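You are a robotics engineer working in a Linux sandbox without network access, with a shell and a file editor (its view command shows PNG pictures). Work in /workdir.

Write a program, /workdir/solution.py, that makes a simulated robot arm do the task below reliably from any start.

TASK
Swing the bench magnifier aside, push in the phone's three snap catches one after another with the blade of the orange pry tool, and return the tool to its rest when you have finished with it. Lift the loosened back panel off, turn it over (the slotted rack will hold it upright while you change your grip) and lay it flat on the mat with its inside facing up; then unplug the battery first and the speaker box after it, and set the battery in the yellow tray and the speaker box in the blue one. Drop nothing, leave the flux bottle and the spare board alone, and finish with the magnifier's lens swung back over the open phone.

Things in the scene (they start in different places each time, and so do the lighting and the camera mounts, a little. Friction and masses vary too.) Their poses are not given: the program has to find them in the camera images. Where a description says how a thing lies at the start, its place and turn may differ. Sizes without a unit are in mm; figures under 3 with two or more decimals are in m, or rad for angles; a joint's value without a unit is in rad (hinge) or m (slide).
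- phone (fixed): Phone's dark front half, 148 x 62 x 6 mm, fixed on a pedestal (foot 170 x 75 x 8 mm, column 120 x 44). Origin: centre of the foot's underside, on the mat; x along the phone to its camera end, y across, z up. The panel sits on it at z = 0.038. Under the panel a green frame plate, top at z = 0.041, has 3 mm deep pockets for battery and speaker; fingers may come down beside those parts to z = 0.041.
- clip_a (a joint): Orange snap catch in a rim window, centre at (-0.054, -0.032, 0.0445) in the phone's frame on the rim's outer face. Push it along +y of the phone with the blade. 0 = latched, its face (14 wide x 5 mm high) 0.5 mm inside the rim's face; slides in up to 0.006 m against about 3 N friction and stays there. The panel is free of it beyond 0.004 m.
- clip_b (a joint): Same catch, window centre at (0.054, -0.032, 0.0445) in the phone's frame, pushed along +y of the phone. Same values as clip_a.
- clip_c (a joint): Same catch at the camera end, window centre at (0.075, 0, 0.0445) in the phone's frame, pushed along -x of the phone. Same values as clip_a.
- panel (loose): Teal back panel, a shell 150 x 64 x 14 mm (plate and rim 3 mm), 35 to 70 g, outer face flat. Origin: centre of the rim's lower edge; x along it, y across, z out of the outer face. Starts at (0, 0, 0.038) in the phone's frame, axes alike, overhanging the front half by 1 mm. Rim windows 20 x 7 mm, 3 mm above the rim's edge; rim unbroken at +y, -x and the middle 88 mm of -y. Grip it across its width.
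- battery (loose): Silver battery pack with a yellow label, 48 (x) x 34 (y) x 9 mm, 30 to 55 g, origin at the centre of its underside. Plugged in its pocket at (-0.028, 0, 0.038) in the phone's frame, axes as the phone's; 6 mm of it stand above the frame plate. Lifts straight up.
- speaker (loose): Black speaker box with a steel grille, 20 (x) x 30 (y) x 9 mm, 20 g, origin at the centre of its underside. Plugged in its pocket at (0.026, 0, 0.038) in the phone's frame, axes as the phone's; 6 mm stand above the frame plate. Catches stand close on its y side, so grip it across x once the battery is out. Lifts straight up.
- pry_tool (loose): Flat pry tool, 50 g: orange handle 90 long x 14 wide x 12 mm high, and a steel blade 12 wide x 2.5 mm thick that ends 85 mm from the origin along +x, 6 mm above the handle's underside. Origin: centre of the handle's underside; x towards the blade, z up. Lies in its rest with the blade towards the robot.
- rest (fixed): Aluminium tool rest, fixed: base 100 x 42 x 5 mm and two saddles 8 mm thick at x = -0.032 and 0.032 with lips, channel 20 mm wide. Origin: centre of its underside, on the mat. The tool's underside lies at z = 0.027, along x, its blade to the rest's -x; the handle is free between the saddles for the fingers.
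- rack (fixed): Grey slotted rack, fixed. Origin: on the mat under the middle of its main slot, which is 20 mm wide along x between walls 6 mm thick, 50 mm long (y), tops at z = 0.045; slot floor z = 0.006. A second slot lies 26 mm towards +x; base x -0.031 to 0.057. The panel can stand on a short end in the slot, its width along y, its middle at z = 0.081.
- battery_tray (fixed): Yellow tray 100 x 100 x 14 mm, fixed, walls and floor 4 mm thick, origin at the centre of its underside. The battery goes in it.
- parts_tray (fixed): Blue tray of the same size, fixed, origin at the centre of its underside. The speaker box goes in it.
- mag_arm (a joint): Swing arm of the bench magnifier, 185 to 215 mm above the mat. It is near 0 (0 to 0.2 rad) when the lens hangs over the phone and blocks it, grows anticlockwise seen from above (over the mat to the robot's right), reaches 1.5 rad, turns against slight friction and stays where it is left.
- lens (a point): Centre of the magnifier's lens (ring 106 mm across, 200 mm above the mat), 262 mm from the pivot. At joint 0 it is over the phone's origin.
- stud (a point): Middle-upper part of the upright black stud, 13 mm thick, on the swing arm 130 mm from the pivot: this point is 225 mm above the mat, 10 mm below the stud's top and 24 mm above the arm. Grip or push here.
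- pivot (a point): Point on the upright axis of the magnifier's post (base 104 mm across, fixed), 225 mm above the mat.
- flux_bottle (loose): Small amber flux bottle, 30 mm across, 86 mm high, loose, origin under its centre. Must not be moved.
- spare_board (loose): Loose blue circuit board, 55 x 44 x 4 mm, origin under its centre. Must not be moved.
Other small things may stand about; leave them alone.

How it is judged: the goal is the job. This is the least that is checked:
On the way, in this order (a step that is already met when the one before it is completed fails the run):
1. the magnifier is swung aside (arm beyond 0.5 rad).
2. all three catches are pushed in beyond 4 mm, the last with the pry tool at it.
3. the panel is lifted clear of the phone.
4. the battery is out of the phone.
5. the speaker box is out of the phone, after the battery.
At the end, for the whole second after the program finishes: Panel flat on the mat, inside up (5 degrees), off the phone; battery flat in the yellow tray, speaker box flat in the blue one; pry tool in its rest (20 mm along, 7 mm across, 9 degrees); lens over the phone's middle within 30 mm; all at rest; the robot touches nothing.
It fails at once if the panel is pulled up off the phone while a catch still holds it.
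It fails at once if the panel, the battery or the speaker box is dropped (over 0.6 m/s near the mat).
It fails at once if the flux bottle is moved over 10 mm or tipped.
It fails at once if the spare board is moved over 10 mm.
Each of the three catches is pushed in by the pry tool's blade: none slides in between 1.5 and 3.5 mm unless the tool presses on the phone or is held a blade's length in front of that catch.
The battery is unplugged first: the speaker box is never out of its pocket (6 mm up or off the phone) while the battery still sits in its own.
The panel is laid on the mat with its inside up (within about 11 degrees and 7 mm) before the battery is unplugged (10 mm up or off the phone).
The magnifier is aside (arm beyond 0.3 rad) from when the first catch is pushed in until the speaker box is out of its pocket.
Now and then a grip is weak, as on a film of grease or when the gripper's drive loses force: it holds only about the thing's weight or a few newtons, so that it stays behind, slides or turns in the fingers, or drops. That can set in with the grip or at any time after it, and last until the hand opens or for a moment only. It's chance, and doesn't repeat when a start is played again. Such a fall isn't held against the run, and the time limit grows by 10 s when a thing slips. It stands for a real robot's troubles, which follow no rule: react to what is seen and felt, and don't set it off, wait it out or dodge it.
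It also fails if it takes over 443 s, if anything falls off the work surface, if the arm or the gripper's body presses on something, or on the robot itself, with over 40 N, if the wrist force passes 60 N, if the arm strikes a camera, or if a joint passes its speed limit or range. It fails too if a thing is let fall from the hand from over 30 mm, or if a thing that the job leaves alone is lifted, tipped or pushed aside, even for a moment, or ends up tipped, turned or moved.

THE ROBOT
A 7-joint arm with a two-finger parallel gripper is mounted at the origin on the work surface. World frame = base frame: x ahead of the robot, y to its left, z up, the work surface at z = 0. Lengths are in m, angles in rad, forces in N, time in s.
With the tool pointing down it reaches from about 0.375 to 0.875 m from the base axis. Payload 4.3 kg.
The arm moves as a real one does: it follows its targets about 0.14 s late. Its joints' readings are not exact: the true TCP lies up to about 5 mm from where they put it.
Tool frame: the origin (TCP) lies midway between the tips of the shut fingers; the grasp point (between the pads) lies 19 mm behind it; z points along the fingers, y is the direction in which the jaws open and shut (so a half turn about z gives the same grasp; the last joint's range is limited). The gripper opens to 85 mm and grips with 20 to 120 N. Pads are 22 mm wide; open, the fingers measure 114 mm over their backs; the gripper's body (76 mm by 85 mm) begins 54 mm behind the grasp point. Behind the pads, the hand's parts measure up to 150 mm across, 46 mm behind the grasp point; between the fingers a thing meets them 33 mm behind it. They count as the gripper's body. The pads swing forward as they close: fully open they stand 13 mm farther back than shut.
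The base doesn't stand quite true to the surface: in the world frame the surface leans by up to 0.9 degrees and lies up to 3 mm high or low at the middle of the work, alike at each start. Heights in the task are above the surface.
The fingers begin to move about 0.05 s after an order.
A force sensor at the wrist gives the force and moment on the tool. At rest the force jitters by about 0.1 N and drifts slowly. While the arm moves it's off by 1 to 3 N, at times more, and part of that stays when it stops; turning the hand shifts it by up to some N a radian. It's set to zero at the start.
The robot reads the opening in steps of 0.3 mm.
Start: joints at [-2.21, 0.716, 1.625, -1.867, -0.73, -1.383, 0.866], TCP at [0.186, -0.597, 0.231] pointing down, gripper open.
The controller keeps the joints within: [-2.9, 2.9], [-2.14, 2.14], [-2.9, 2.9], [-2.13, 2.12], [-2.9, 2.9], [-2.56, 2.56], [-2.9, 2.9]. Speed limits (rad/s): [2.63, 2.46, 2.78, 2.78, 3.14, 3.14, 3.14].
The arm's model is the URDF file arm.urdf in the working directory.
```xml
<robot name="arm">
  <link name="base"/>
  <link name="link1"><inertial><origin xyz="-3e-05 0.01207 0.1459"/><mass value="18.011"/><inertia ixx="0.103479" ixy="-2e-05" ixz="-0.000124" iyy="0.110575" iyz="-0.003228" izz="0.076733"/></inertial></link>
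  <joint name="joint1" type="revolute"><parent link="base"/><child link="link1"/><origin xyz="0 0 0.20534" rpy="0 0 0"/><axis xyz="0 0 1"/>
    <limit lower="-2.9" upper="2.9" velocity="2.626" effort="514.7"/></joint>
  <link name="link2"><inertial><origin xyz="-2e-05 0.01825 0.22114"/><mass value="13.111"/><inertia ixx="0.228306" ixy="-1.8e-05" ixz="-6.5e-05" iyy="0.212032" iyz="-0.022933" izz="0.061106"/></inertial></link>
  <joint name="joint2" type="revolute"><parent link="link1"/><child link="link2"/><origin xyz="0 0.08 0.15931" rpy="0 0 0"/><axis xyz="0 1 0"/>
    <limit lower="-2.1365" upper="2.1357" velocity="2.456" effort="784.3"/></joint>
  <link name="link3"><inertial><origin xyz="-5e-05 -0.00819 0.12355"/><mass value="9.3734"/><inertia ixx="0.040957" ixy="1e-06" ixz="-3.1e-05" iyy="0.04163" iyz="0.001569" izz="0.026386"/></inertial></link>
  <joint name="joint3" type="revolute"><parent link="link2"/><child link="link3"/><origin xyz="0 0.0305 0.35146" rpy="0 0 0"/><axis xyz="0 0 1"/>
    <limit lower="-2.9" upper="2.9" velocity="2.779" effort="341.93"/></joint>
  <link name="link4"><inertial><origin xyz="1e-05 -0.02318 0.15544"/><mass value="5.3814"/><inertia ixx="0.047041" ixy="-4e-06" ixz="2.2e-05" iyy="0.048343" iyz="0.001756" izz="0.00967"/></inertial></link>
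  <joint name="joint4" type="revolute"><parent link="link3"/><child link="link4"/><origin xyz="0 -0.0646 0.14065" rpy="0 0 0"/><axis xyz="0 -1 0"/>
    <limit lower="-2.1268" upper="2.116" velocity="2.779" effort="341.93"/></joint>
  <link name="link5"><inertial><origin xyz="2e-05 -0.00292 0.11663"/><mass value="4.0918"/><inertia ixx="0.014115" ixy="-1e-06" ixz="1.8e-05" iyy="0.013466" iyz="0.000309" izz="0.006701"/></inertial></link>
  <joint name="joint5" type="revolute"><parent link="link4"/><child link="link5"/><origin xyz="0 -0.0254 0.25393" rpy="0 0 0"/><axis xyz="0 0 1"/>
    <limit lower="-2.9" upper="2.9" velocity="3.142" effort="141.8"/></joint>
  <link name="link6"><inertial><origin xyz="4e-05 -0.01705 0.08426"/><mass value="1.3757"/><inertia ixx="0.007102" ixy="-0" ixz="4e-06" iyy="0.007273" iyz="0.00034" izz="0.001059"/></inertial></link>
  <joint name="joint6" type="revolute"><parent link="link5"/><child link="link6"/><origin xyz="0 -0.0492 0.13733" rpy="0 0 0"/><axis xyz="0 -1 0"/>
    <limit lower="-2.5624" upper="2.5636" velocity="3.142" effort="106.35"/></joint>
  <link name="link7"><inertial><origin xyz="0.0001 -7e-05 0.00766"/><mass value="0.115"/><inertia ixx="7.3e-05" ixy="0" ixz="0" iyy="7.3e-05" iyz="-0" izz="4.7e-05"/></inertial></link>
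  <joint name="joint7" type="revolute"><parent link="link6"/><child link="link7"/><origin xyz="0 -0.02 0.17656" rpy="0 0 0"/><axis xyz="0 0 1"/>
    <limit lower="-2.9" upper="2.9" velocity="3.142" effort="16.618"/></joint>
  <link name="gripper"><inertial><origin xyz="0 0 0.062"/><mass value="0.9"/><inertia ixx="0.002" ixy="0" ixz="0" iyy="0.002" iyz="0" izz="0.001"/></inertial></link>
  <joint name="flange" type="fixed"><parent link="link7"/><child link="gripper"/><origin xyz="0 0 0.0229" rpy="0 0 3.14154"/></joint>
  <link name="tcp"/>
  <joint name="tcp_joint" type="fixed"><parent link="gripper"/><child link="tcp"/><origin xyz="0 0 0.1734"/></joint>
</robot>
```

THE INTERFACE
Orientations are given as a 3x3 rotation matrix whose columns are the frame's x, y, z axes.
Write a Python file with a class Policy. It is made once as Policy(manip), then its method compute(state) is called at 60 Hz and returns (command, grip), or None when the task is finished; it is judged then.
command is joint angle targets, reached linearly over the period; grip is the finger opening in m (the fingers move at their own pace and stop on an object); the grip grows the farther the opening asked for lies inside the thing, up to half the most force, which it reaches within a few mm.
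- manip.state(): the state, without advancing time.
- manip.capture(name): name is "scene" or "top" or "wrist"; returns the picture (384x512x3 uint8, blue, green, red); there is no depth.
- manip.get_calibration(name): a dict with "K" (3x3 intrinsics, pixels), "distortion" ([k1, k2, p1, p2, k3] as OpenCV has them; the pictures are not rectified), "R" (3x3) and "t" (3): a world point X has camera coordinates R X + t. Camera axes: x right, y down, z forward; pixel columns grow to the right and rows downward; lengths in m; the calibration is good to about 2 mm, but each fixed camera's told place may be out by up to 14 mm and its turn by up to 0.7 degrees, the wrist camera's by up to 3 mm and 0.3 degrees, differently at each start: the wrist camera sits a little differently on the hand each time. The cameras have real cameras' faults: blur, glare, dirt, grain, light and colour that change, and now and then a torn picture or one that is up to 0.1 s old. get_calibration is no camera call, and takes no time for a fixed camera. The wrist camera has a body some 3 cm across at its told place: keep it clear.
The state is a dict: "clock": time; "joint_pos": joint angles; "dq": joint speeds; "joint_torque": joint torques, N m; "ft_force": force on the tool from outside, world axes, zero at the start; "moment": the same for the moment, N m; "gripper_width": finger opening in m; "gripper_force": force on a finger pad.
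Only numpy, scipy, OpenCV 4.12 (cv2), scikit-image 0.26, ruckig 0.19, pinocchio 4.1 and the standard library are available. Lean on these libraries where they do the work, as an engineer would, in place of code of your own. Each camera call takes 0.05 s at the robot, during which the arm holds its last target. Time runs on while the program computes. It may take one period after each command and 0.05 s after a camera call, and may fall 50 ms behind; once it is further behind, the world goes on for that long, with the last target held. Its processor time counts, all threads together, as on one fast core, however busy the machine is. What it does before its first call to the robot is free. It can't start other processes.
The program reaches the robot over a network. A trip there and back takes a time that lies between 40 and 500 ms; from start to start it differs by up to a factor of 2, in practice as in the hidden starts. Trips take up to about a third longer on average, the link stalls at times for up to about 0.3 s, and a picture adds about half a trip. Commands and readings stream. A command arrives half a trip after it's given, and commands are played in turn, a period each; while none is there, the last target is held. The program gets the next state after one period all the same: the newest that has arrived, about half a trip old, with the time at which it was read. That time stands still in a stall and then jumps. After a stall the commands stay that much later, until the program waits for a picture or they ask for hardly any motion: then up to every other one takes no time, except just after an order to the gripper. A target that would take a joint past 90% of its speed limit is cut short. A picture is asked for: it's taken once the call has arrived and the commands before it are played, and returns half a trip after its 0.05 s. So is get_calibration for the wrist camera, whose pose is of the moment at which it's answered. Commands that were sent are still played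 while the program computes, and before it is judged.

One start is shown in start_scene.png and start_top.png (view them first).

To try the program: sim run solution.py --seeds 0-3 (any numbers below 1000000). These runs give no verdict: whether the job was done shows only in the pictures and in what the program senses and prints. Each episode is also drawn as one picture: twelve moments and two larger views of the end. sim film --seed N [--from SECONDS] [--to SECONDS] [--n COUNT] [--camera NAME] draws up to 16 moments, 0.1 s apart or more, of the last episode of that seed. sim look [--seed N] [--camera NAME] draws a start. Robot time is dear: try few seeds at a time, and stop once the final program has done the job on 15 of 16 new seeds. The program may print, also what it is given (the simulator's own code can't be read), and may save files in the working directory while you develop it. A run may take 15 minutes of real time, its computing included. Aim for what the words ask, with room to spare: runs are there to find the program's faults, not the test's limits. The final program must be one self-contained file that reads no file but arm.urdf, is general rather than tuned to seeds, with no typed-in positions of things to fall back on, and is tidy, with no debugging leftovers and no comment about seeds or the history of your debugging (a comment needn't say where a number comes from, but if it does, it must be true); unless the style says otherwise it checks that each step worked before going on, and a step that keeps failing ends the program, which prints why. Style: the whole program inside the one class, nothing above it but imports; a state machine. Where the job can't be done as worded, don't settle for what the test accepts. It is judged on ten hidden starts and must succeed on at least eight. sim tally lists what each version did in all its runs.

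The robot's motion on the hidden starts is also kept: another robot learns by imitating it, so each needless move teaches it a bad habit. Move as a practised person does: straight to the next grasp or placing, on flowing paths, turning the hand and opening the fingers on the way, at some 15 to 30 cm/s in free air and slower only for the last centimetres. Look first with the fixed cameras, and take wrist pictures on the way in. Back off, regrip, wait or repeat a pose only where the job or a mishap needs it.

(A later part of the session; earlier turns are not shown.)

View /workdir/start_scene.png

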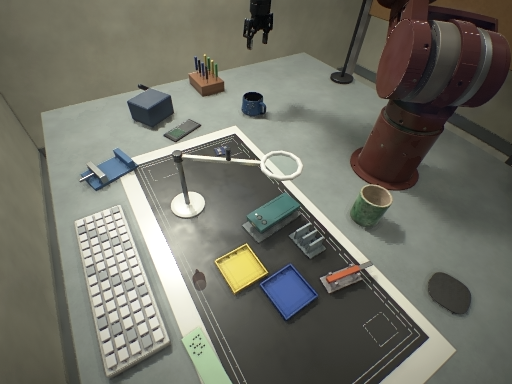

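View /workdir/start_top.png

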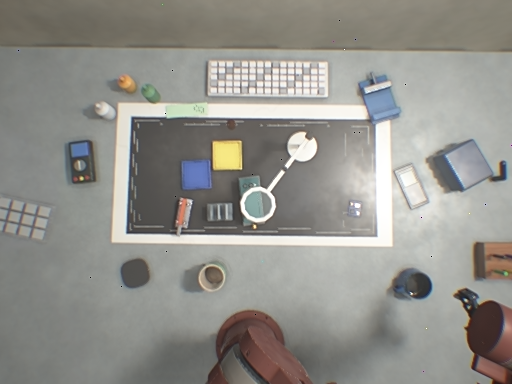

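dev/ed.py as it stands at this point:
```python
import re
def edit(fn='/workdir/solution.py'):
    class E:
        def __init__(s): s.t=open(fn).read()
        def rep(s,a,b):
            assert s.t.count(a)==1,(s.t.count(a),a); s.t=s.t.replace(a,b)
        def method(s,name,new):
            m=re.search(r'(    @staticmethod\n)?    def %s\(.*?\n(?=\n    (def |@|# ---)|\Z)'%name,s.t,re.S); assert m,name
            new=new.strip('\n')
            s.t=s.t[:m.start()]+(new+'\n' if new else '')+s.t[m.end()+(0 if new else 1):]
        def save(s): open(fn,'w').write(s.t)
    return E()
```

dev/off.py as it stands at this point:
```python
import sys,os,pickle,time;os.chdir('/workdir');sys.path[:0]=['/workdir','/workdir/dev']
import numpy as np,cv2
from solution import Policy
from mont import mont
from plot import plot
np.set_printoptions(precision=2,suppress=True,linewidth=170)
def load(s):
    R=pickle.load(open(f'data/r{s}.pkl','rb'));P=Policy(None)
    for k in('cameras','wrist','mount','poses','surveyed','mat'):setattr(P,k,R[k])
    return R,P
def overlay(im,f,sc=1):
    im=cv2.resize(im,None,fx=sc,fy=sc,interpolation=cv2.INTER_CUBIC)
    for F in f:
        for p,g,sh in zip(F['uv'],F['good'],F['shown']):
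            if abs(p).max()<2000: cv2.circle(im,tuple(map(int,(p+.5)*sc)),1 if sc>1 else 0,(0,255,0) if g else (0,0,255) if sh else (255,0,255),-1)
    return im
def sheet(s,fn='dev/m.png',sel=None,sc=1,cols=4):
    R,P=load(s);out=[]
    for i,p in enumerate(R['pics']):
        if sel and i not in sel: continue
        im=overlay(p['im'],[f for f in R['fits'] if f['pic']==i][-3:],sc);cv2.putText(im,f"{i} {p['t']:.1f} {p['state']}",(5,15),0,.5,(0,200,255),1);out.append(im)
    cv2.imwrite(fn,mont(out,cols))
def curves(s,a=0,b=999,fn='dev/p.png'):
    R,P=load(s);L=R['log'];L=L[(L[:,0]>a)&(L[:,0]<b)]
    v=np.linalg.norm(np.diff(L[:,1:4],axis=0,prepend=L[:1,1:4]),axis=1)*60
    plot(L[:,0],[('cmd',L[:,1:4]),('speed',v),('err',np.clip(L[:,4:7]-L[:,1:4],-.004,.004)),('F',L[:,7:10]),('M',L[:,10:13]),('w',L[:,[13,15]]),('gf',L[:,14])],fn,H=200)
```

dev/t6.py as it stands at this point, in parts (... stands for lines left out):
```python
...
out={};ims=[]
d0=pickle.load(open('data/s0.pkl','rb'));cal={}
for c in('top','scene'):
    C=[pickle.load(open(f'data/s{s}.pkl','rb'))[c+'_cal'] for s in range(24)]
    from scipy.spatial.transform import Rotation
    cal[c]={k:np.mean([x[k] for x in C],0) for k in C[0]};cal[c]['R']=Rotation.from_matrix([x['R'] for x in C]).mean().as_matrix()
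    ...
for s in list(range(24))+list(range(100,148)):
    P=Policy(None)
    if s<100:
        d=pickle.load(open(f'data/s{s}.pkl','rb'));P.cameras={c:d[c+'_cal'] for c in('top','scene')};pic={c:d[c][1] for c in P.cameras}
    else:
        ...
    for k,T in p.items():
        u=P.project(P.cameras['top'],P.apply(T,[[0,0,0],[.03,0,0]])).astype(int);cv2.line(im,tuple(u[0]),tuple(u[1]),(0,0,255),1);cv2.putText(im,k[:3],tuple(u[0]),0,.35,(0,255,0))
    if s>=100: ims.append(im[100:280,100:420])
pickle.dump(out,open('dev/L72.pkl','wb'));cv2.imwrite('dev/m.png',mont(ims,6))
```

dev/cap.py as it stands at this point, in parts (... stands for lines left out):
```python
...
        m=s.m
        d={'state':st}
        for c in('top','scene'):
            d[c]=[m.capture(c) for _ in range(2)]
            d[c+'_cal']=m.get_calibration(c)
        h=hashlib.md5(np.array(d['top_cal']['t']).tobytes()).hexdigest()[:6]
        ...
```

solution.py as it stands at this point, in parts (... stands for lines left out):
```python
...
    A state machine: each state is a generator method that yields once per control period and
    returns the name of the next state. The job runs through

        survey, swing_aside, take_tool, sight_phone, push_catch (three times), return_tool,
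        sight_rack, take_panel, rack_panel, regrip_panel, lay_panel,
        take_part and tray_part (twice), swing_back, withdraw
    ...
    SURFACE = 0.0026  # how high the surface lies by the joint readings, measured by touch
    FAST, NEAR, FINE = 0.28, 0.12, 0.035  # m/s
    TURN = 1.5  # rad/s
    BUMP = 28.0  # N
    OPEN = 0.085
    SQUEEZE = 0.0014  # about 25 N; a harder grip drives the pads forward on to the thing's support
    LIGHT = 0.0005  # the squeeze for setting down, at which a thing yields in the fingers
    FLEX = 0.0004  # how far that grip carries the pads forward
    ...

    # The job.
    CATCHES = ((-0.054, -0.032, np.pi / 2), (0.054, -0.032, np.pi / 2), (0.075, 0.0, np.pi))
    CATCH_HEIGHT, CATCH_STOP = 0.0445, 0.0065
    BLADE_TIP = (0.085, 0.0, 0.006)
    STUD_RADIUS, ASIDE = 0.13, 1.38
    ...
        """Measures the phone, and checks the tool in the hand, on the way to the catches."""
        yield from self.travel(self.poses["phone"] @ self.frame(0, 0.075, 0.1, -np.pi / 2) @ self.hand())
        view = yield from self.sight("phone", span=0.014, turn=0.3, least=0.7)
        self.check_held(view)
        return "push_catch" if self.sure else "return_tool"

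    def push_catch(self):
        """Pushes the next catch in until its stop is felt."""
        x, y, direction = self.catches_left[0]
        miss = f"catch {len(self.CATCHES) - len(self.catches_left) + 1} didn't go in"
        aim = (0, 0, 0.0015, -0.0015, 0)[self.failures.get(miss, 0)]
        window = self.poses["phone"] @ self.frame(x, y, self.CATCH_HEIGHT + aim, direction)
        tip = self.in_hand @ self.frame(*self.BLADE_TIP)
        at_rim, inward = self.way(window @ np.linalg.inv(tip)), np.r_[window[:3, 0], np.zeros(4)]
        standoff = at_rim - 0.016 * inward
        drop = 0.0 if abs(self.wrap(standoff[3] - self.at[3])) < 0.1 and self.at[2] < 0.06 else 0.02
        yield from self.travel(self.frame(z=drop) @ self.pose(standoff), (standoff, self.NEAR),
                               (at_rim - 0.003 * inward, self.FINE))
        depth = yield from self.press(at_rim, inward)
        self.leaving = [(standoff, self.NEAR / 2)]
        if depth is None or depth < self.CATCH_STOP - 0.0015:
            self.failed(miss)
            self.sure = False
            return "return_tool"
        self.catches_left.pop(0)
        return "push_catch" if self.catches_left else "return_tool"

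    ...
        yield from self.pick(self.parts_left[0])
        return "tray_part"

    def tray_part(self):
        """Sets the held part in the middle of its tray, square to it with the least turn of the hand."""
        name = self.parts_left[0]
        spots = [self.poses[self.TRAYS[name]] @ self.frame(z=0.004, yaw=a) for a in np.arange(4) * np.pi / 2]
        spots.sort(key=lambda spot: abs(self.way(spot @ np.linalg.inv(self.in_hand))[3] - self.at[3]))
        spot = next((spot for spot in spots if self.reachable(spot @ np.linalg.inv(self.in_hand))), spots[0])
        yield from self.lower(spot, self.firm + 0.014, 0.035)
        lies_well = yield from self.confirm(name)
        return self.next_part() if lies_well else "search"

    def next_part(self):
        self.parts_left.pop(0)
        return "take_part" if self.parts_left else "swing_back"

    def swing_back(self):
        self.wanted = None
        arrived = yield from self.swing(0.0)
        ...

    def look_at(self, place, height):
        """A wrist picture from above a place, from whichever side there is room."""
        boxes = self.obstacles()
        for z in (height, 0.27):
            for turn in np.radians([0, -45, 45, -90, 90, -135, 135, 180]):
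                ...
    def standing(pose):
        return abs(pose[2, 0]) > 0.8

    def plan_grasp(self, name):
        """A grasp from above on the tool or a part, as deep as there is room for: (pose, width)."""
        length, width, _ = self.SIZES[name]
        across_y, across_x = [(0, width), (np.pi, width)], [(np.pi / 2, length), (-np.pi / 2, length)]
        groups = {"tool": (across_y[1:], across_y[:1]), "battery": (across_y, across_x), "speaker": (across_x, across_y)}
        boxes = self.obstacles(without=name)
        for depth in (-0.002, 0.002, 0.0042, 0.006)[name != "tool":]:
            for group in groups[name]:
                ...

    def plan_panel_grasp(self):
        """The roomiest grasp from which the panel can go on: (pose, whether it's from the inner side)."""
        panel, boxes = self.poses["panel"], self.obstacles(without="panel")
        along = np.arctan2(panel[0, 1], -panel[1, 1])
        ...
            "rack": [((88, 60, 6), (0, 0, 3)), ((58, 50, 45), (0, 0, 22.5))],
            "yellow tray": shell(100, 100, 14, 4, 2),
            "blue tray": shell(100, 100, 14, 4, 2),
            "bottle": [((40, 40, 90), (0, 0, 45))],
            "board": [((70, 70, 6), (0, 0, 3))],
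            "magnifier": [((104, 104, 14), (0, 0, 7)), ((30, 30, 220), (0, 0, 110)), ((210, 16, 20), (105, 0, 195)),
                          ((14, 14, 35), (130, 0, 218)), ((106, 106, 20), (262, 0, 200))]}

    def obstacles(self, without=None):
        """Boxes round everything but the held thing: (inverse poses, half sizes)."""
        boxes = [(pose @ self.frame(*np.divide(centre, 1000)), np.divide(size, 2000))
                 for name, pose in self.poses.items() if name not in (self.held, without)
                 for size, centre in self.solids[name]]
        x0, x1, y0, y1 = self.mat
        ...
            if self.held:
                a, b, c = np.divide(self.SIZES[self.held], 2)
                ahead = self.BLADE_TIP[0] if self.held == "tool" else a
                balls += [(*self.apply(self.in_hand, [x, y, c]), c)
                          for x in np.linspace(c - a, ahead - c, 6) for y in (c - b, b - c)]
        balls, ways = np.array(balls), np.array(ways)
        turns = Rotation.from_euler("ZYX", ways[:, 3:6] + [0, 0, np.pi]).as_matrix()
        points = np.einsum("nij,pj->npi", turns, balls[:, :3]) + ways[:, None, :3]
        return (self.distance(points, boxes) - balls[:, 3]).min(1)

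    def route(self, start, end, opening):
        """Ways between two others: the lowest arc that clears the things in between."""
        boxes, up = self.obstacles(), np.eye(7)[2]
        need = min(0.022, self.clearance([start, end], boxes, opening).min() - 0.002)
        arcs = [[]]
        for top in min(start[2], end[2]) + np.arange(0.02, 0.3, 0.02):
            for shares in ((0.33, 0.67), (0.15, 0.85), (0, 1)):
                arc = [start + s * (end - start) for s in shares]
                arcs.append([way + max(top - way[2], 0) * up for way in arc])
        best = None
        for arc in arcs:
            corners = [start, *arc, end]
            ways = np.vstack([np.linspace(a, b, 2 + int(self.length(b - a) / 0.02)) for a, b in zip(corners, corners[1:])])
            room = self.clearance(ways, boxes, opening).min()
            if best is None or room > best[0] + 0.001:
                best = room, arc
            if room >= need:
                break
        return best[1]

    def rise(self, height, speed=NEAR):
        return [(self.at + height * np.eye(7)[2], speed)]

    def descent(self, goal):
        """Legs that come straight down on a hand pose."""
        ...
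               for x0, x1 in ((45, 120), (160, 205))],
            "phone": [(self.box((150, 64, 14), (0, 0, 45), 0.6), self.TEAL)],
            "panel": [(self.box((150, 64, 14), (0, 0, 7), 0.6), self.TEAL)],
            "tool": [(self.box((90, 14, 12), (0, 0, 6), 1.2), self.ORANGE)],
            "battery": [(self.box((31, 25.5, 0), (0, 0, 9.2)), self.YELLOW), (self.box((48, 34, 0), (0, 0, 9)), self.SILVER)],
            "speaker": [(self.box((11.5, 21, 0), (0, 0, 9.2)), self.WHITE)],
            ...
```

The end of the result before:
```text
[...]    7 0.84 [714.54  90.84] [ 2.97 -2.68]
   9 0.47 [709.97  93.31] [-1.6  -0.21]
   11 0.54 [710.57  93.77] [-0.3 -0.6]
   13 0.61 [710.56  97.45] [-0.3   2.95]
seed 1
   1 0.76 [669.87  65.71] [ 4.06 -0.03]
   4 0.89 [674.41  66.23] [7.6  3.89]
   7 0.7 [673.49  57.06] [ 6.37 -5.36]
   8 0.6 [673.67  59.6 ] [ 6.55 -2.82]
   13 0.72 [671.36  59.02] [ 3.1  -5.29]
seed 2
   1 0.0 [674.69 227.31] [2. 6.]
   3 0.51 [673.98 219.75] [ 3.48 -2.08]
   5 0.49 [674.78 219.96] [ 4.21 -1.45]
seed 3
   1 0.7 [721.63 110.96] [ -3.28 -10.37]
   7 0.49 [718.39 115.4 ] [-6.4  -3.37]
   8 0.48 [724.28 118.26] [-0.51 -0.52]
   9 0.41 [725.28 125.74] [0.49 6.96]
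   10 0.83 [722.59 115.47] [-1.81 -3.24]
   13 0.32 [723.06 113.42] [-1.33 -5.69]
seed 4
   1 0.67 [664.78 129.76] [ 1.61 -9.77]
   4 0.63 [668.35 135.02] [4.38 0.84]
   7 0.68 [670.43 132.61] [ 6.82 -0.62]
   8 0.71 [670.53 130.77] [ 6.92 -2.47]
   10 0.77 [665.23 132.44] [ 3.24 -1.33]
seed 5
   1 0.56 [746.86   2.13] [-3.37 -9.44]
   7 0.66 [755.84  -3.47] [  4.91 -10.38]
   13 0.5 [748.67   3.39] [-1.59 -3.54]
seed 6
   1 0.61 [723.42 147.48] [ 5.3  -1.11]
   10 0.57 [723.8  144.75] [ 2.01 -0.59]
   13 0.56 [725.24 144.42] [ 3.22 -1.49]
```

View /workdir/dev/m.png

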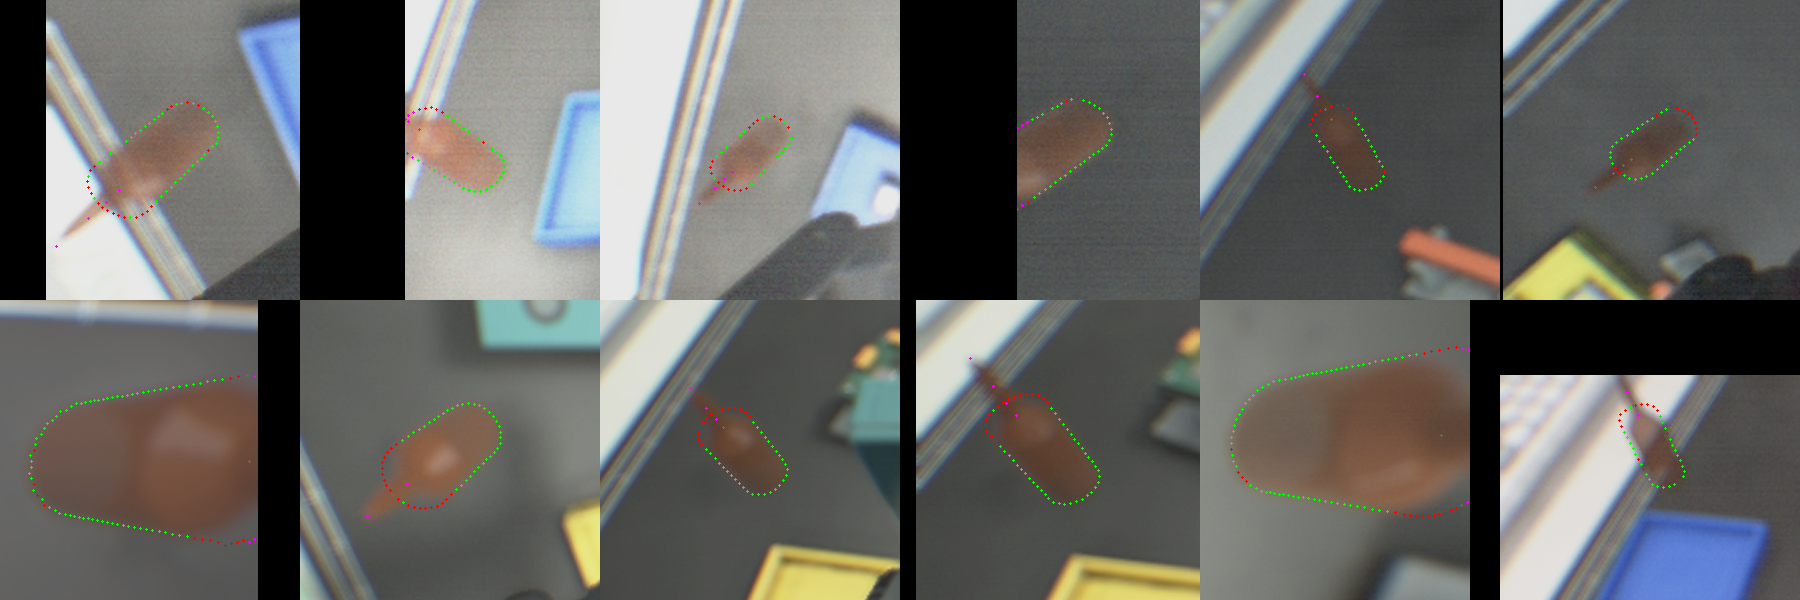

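```bash
cd /workdir/dev && python - <<'E'
from ed import edit
e=edit()
e.method('push_catch','''
    def push_catch(self):
        """Pushes the next catch in until its stop is felt."""
        miss = f"catch {len(self.CATCHES) - len(self.catches_left) + 1} didn't go in"
        x, y, direction = self.catches_left[0]
        aim = (0, 0, 0.0015, -0.0015, 0)[self.failures.get(miss, 0)]
        window = self.poses["phone"] @ self.frame(x, y, self.CATCH_HEIGHT + aim, direction)
        at_rim, feed = self.plan_push(window)
        standoff = at_rim - self.STANDOFF * feed
        yield from self.travel(self.pose(standoff), (at_rim - 0.012 * feed, self.NEAR / 2), (at_rim - 0.003 * feed, self.FINE))
        depth = yield from self.press(at_rim, feed, window[:3, 0])
        self.leaving = [(standoff, self.NEAR / 2)]
        if depth is None or depth < self.CATCH_STOP - 0.002:
            self.failed(miss)
            self.sure = False
            return "return_tool"
        self.catches_left.pop(0)
        return "push_catch" if self.catches_left else "return_tool"
''')
e.rep('CATCH_HEIGHT, CATCH_STOP = 0.0445, 0.0065','CATCH_HEIGHT, CATCH_STOP, STANDOFF = 0.0445, 0.0065, 0.022')
e.method('press','''
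    def press(self, at_rim, feed, inward):
        """Feeds the blade in, slowly near the catch's stop; the depth at which it's stopped, or None."""
        sent, rest = (self.at - at_rim)[:3] @ inward, -self.state["ft_force"] @ inward
        while sent < self.CATCH_STOP + 0.006:
            sent += (0.01 if sent < self.CATCH_STOP else 0.003) * self.PERIOD
            yield from self.step_to(at_rim + sent * feed)
            depth = (self.hand_pose(self.state["joint_pos"])[:3, 3] - at_rim[:3]) @ inward
            force = -self.state["ft_force"] @ inward
            if depth < -0.002:
                rest += 0.2 * (force - rest)
            elif force - rest > 6:
                yield from self.step_to(at_rim + (depth - 0.0005) * feed)
                return depth
        return None
''')
e.rep('''    def plan_grasp(self''','''    def plan_push(self, window):
        """The way with the blade at a window, and its change per depth; slanted if something stands in line."""
        boxes, to_hand = self.obstacles("phone", *self.SEATS), np.linalg.inv(self.in_hand @ self.frame(*self.BLADE_TIP))
        options = []
        for slant in np.radians(np.arange(-36, 37, 3)):
            lead = 0.006 * np.sin(slant)  # of the blade's foremost corner
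            tip = window @ self.frame(0.0015, 0.4 * lead, 0, slant) @ self.frame(-(0.0015 + abs(lead)) / np.cos(slant))
            at_rim, feed = self.way(tip @ to_hand), np.r_[tip[:3, 0] / np.cos(slant), np.zeros(4)]
            room = self.clearance([at_rim + s * feed for s in (-self.STANDOFF, -0.008, self.CATCH_STOP)], boxes, self.opening)
            options.append((np.hypot(slant / 0.55, max(0.018 - room.min(), 0) / 0.008), at_rim, feed))
        return min(options, key=lambda option: option[0])[1:]

    def plan_grasp(self''')
e.rep('def obstacles(self, without=None):','def obstacles(self, *without):')
e.rep('name not in (self.held, without)','name not in (self.held, *without)')
e.t=e.t.replace('obstacles(without=','obstacles(')
e.rep('''"bottle": [((40, 40, 90), (0, 0, 45))],''','''"bottle": [((32, 20, 52), (0, 0, 26)), ((20, 32, 52), (0, 0, 26)), ((12, 12, 88), (0, 0, 44))],''')
e.rep('''            "tool": [(self.box((90''','''            "bottle": [(np.vstack([self.drum(15, 0, 42), self.drum(7, 50, 55)]), self.ORANGE)],
            "tool": [(self.box((90''')
e.rep('''        self.check_held(view)
        return "push_catch"''','''        self.locate("bottle", view, span=0.01, turn=0.0, least=0.65)
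        self.check_held(view)
        return "push_catch"''')
e.rep('''                balls += [(*self.apply(self.in_hand, [x, y, c]), c)
                          for x in np.linspace(c - a, ahead - c, 6) for y in (c - b, b - c)]''',
'''                balls += [(*self.apply(self.in_hand, [x, y, c]), c + 0.001) for x in np.linspace(c - a, ahead - c, 8)
                          for y in np.linspace(c - b, b - c, 1 + int(b / 0.012))]''')
e.method('route','''
    def route(self, start, end, opening):
        """Ways between two others: the arc that is best for its length and for the room it keeps."""
        boxes, up = self.obstacles(), np.eye(7)[2]
        arcs = [[start, end]]
        for top in min(start[2], end[2]) + np.arange(0.02, 0.3, 0.02):
            for shares in ((0.33, 0.67), (0.15, 0.85), (0, 0.7), (0.3, 1), (0, 1)):
                over = [start + s * (end - start) for s in shares]
                arcs.append([start, *(way + max(top - way[2], 0) * up for way in over), end])
        spans = [np.cumsum([0] + [self.length(leg) + 1e-6 for leg in np.diff(arc, axis=0)]) for arc in arcs]
        best, least = None, np.inf
        for span, arc in sorted(zip(spans, arcs), key=lambda pair: pair[0][-1]):
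            if span[-1] >= least:
                break
            s, step = np.linspace(0, span[-1], 3 + int(span[-1] / 0.012), retstep=True)
            ways = sum(np.array([np.interp(s + ahead, span, k) for k in np.transpose(arc)]).T
                       for ahead in (-0.035, -0.012, 0.012, 0.035)) / 4  # corners get cut
            squeeze = np.maximum(1 - self.clearance(ways, boxes, opening) / self.ROOM, 0)
            cost = span[-1] + 30 * step * (squeeze ** 4).sum()
            if cost < least:
                best, least = arc, cost
        return best[1:-1]
''')
e.rep('''    BUMP = 28.0  # N
''','''    BUMP = 28.0  # N
    ROOM = 0.028  # kept round the hand on its way, where it can be
''')
e.method('tray_part','''
    def tray_part(self):
        """Sets the held part in the middle of its tray, square to it, with room and little turning."""
        name, boxes = self.parts_left[0], self.obstacles(*self.TRAYS.values())

        def cost(spot):
            hand = spot @ np.linalg.inv(self.in_hand)
            room = self.clearance([self.way(hand)], boxes, self.firm + 0.014)[0]
            return abs(self.way(hand)[3] - self.at[3]) + 150 * max(0.02 - room, 0) + 100 * (not self.reachable(hand))

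        spots = [self.poses[self.TRAYS[name]] @ self.frame(z=0.004, yaw=a) for a in np.arange(4) * np.pi / 2]
        yield from self.lower(min(spots, key=cost), self.firm + 0.014, 0.035)
        lies_well = yield from self.confirm(name)
        return self.next_part() if lies_well else "search"
''')
e.save()
E
sed -i 's/for _ in range(2)\]/for _ in range(1)]/' cap.py; cd ..; sim run dev/cap.py --seeds 100-147 > dev/cap.log; python - <<'P'
import re,os
t=open('/workdir/dev/cap.log').read()
for b in re.split(r'\n(?=seed \d+:)',t):
    m=re.match(r'seed (\d+):.*?ID (\w+)',b,re.S)
    if m: os.replace(f'/workdir/data/start_{m[2]}.pkl',f'/workdir/data/s{m[1]}.pkl')
P
cd dev; cat > t6.py <<'E'
from off import *
out={};ims=[];T0=time.process_time()
for s in list(range(24))+list(range(100,148)):
    P=Policy(None)
    d=pickle.load(open(f'data/s{s}.pkl','rb'));P.cameras={c:d[c+'_cal'] for c in('top','scene')};pic={c:d[c][0] for c in P.cameras}
    ok=P.find_layout(pic);p=P.poses;out[s]=dict(poses=p,mat=P.mat,cameras=P.cameras,q=d['state']['joint_pos'])
    print(s,ok,np.round(P.answers),'phone yaw',round(np.degrees(P.yaw(p['phone']))),p['board'][:2,3],p['rack'][:2,3])
    im=pic['top'].copy()
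    for k,T in p.items():
        if k in('panel','battery','speaker','rest'):continue
        u=P.project(P.cameras['top'],P.apply(T,[[0,0,0],[.05,0,0]])).astype(int);cv2.line(im,tuple(u[0]),tuple(u[1]),(0,0,255),1);cv2.putText(im,k[:3],tuple(u[0]),0,.35,(0,255,0))
    im=im[100:280,100:420].copy();cv2.putText(im,str(s),(2,12),0,.5,(255,0,255))
    if s>=100: ims.append(im)
print((time.process_time()-T0)/72)
pickle.dump(out,open('dev/L72.pkl','wb'));cv2.imwrite('dev/m.png',mont(ims,6))
E
python t6.py
```

View /workdir/dev/m.png

```text
0 True [64. 51. 48. 99. 71. 21. 12. 11. 45.] phone yaw -15 [ 0.46 -0.4 ] [0.45 0.23]
1 True [ 76.  70.  48. 103.  74.  25.  18.  13.  45.] phone yaw 10 [ 0.45 -0.34] [0.42 0.27]
2 True [76. 73. 48. 96. 89. 21. 19.  8. 47.] phone yaw -15 [ 0.46 -0.35] [0.57 0.07]
3 True [ 70.  61.  51. 112.  83.  25.  14.  14.  47.] phone yaw 5 [ 0.43 -0.4 ] [0.58 0.08]
4 True [ 65.  60.  27. 100.  89.  23.  13.   8.  34.] phone yaw -10 [ 0.43 -0.34] [0.46 0.21]
5 True [60. 66. 37. 99. 63. 22. 13. 14. 37.] phone yaw -5 [ 0.48 -0.34] [0.47 0.3 ]
6 True [ 72.  64.  37. 100.  93.  19.  17.   9.  43.] phone yaw -5 [ 0.44 -0.37] [0.43 0.06]
7 True [68. 63. 47. 97. 88. 20. 11.  7. 37.] phone yaw -10 [ 0.44 -0.35] [0.51 0.31]
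8 True [70. 43. 34. 84. 82.  7. 18. 10. 44.] phone yaw -20 [ 0.44 -0.36] [0.48 0.07]
9 True [46. 58. 34. 82. 46. 22. 23. 14. 47.] phone yaw 10 [ 0.44 -0.36] [0.46 0.36]
10 True [ 73.  72.  43. 109.  84.  25.  17.  13.  42.] phone yaw -10 [ 0.42 -0.36] [0.53 0.37]
11 True [45. 45. 22. 74. 35. 14. 17.  6. 33.] phone yaw -15 [ 0.47 -0.36] [0.46 0.04]
12 True [72. 64. 49. 92. 79. 22. 11.  6. 26.] phone yaw -10 [ 0.46 -0.33] [0.56 0.16]
13 True [68. 56. 45. 92. 75. 21. 15. 10. 37.] phone yaw -10 [ 0.48 -0.37] [0.42 0.23]
14 True [ 70.  71.  53. 104.  73.  25.  15.  13.  50.] phone yaw 10 [ 0.45 -0.32] [0.43 0.04]
15 True [68. 67. 42. 92. 81. 19.  9.  9. 26.] phone yaw -15 [ 0.43 -0.35] [0.61 0.27]
16 True [65. 60. 41. 69. 73. 15. 11.  6. 23.] phone yaw -5 [ 0.49 -0.39] [0.6  0.05]
17 True [ 64.  69.  31. 106.  83.  23.  19.  13.  56.] phone yaw -5 [ 0.43 -0.34] [0.47 0.29]
18 True [43. 57. 34. 88. 38. 19. 20. 10. 36.] phone yaw -15 [ 0.42 -0.32] [0.47 0.34]
19 True [66. 55. 47. 92. 80. 22. 13.  9. 24.] phone yaw -15 [ 0.43 -0.36] [0.49 0.06]
20 True [62. 58. 46. 82. 91. 11. 15.  9. 20.] phone yaw 15 [ 0.48 -0.41] [0.46 0.35]
21 True [45. 40. 38. 82. 84. 14.  9. 10. 28.] phone yaw -10 [ 0.48 -0.33] [0.54 0.04]
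22 True [ 67.  78.  55. 110.  76.  22.  15.   8.  35.] phone yaw 5 [ 0.49 -0.38] [0.43 0.12]
23 True [ 75.  59.  51. 104.  79.  21.  16.  12.  35.] phone yaw -15 [ 0.44 -0.35] [0.43 0.25]
100 True [ 74.  64.  28. 103.  86.  22.  15.   8.  29.] phone yaw -15 [ 0.47 -0.38] [0.43 0.15]
101 True [74. 70. 22. 95. 80.  8. 20.  9. 22.] phone yaw -40 [ 0.5  -0.37] [0.49 0.35]
102 True [71. 56. 50. 84. 77. 19. 11.  9. 28.] phone yaw -5 [ 0.47 -0.37] [0.57 0.37]
103 True [ 52.  73.  33. 108.  63.  32.  22.  13.  50.] phone yaw 10 [ 0.45 -0.34] [0.43 0.14]
104 True [ 65.  56.  35. 102.  91.  13.   9.  10.  14.] phone yaw -10 [ 0.45 -0.35] [ 0.55 -0.18]
105 True [51. 58. 38. 95. 61. 23. 16. 13. 31.] phone yaw -5 [ 0.43 -0.35] [0.44 0.09]
106 True [64. 63. 33. 87. 78. 20. 16. 13. 45.] phone yaw -5 [ 0.47 -0.37] [0.54 0.12]
107 True [ 76.  75.  40. 113.  80.  26.  14.   9.  43.] phone yaw 5 [ 0.48 -0.38] [0.59 0.32]
108 True [ 70.  67.  41. 107.  77.  21.  13.  13.  38.] phone yaw -5 [ 0.42 -0.37] [0.47 0.08]
109 True [74. 67. 42. 92. 53. 14. 18.  6. 51.] phone yaw -5 [ 0.45 -0.37] [0.44 0.11]
110 True [58. 78. 54. 73. 72. 25. 12.  9. 31.] phone yaw 0 [ 0.48 -0.37] [0.53 0.14]
111 True [59. 53. 48. 99. 84.  8. 13.  6. 28.] phone yaw 5 [ 0.43 -0.36] [0.46 0.32]
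112 True [68. 60. 45. 94. 82. 20. 13. 12. 37.] phone yaw -15 [ 0.48 -0.33] [0.49 0.27]
113 True [ 72.  67.  38. 107.  93.  19.  14.   7.  50.] phone yaw 5 [ 0.43 -0.34] [0.49 0.33]
114 True [73. 61. 47. 95. 89. 16. 11.  7. 36.] phone yaw 5 [ 0.47 -0.38] [0.44 0.06]
115 True [64. 59. 39. 78. 61. 18. 11. 11. 18.] phone yaw 10 [ 0.46 -0.36] [0.44 0.33]
116 True [64. 48. 35. 77. 45. 19. 14.  3. 28.] phone yaw 10 [0.54 0.1 ] [0.51 0.07]
117 True [ 73.  69.  45. 108.  84.  24.  17.  13.  45.] phone yaw -5 [ 0.44 -0.36] [0.46 0.2 ]
118 True [47. 47. 10. 77. 52. 29. 25. 17. 45.] phone yaw -10 [ 0.47 -0.36] [0.51 0.07]
119 True [48. 55. 16. 79. 53. 17. 16. 12. 27.] phone yaw -10 [ 0.44 -0.39] [0.49 0.29]
120 True [ 70.  72.  39. 104.  83.  22.  18.   8.  36.] phone yaw 5 [ 0.48 -0.34] [0.57 0.1 ]
121 True [76. 61. 43. 91. 80. 19. 11. 10. 30.] phone yaw 5 [ 0.47 -0.37] [0.58 0.36]
122 True [64. 56. 41. 82. 77. 20. 10.  8. 20.] phone yaw -10 [ 0.47 -0.37] [0.43 0.32]
123 True [58. 57. 41. 79. 69. 17. 11.  7. 18.] phone yaw -10 [ 0.42 -0.37] [0.47 0.35]
124 True [70. 57. 51. 70. 82. 18. 11.  8. 27.] phone yaw 10 [ 0.48 -0.35] [0.43 0.14]
125 True [63. 64. 41. 82. 61. 20. 14.  8. 37.] phone yaw -10 [ 0.41 -0.39] [0.51 0.07]
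126 True [57. 66. 47. 94. 55. 25. 18. 16. 45.] phone yaw 15 [ 0.49 -0.36] [0.49 0.32]
127 True [50. 43. 38. 77. 64. 14.  6.  7. 20.] phone yaw 10 [ 0.5  -0.38] [0.55 0.31]
128 True [53. 50. 35. 80. 83. 16. 13.  5. 22.] phone yaw -5 [0.41 0.32] [0.53 0.19]
129 True [58. 53. 36. 68. 95. 10. 16.  6. 28.] phone yaw 25 [ 0.45 -0.38] [0.41 0.34]
130 True [50. 55. 29. 91. 81. 22. 14. 14. 43.] phone yaw -5 [ 0.43 -0.33] [0.51 0.15]
131 True [81. 65. 36. 95. 88. 17. 19.  6. 60.] phone yaw -10 [ 0.44 -0.33] [0.49 0.24]
132 True [60. 43. 44. 98. 69. 20. 17.  8. 48.] phone yaw 10 [ 0.47 -0.36] [0.54 0.13]
133 True [ 68.  71.  47. 103.  78.  21.  15.   6.  32.] phone yaw 5 [0.55 0.38] [0.55 0.34]
134 True [64. 63. 46. 76. 76. 21. 16. 10. 19.] phone yaw 5 [ 0.47 -0.37] [ 0.74 -0.42]
135 True [ 79.  66.  51. 100.  84.  19.  19.  14.  54.] phone yaw 15 [ 0.47 -0.36] [0.44 0.06]
136 True [ 70.  75.  28. 110.  83.  26.  16.  13.  32.] phone yaw -5 [ 0.46 -0.33] [0.42 0.2 ]
137 True [62. 59. 37. 95. 80. 19. 12. 12. 37.] phone yaw 5 [ 0.45 -0.37] [0.59 0.34]
138 True [ 73.  70.  46. 115.  83.  21.  17.  12.  51.] phone yaw 15 [ 0.5  -0.37] [0.43 0.3 ]
139 True [ 69.  63.  46. 102.  81.  21.  17.   9.  46.] phone yaw -15 [ 0.49 -0.4 ] [0.53 0.15]
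140 True [ 73.  62.  53. 106.  86.  25.  17.  13.  38.] phone yaw -5 [ 0.48 -0.38] [0.49 0.32]
141 True [71. 75. 43. 97. 88. 26. 14.  7. 61.] phone yaw -10 [ 0.43 -0.34] [0.46 0.29]
142 True [53. 60. 45. 88. 92. 18. 11.  9. 48.] phone yaw 15 [ 0.44 -0.38] [0.44 0.24]
143 True [50. 44. 42. 81. 86. 17.  7.  9. 15.] phone yaw 5 [ 0.45 -0.34] [ 0.56 -0.06]
144 True [ 65.  54.  49. 104.  88.  19.  10.   9.  27.] phone yaw -10 [ 0.45 -0.34] [0.44 0.23]
145 True [ 71.  69.  38. 102.  70.  23.  12.  15.  41.] phone yaw -10 [ 0.47 -0.35] [0.44 0.21]
146 True [43. 49. 26. 89. 83. 26. 23. 13. 36.] phone yaw -5 [ 0.41 -0.34] [0.44 0.19]
147 True [67. 52. 53. 94. 76. 19. 12. 16. 38.] phone yaw 5 [ 0.5  -0.37] [0.6  0.09]
1.3534962089583333
```

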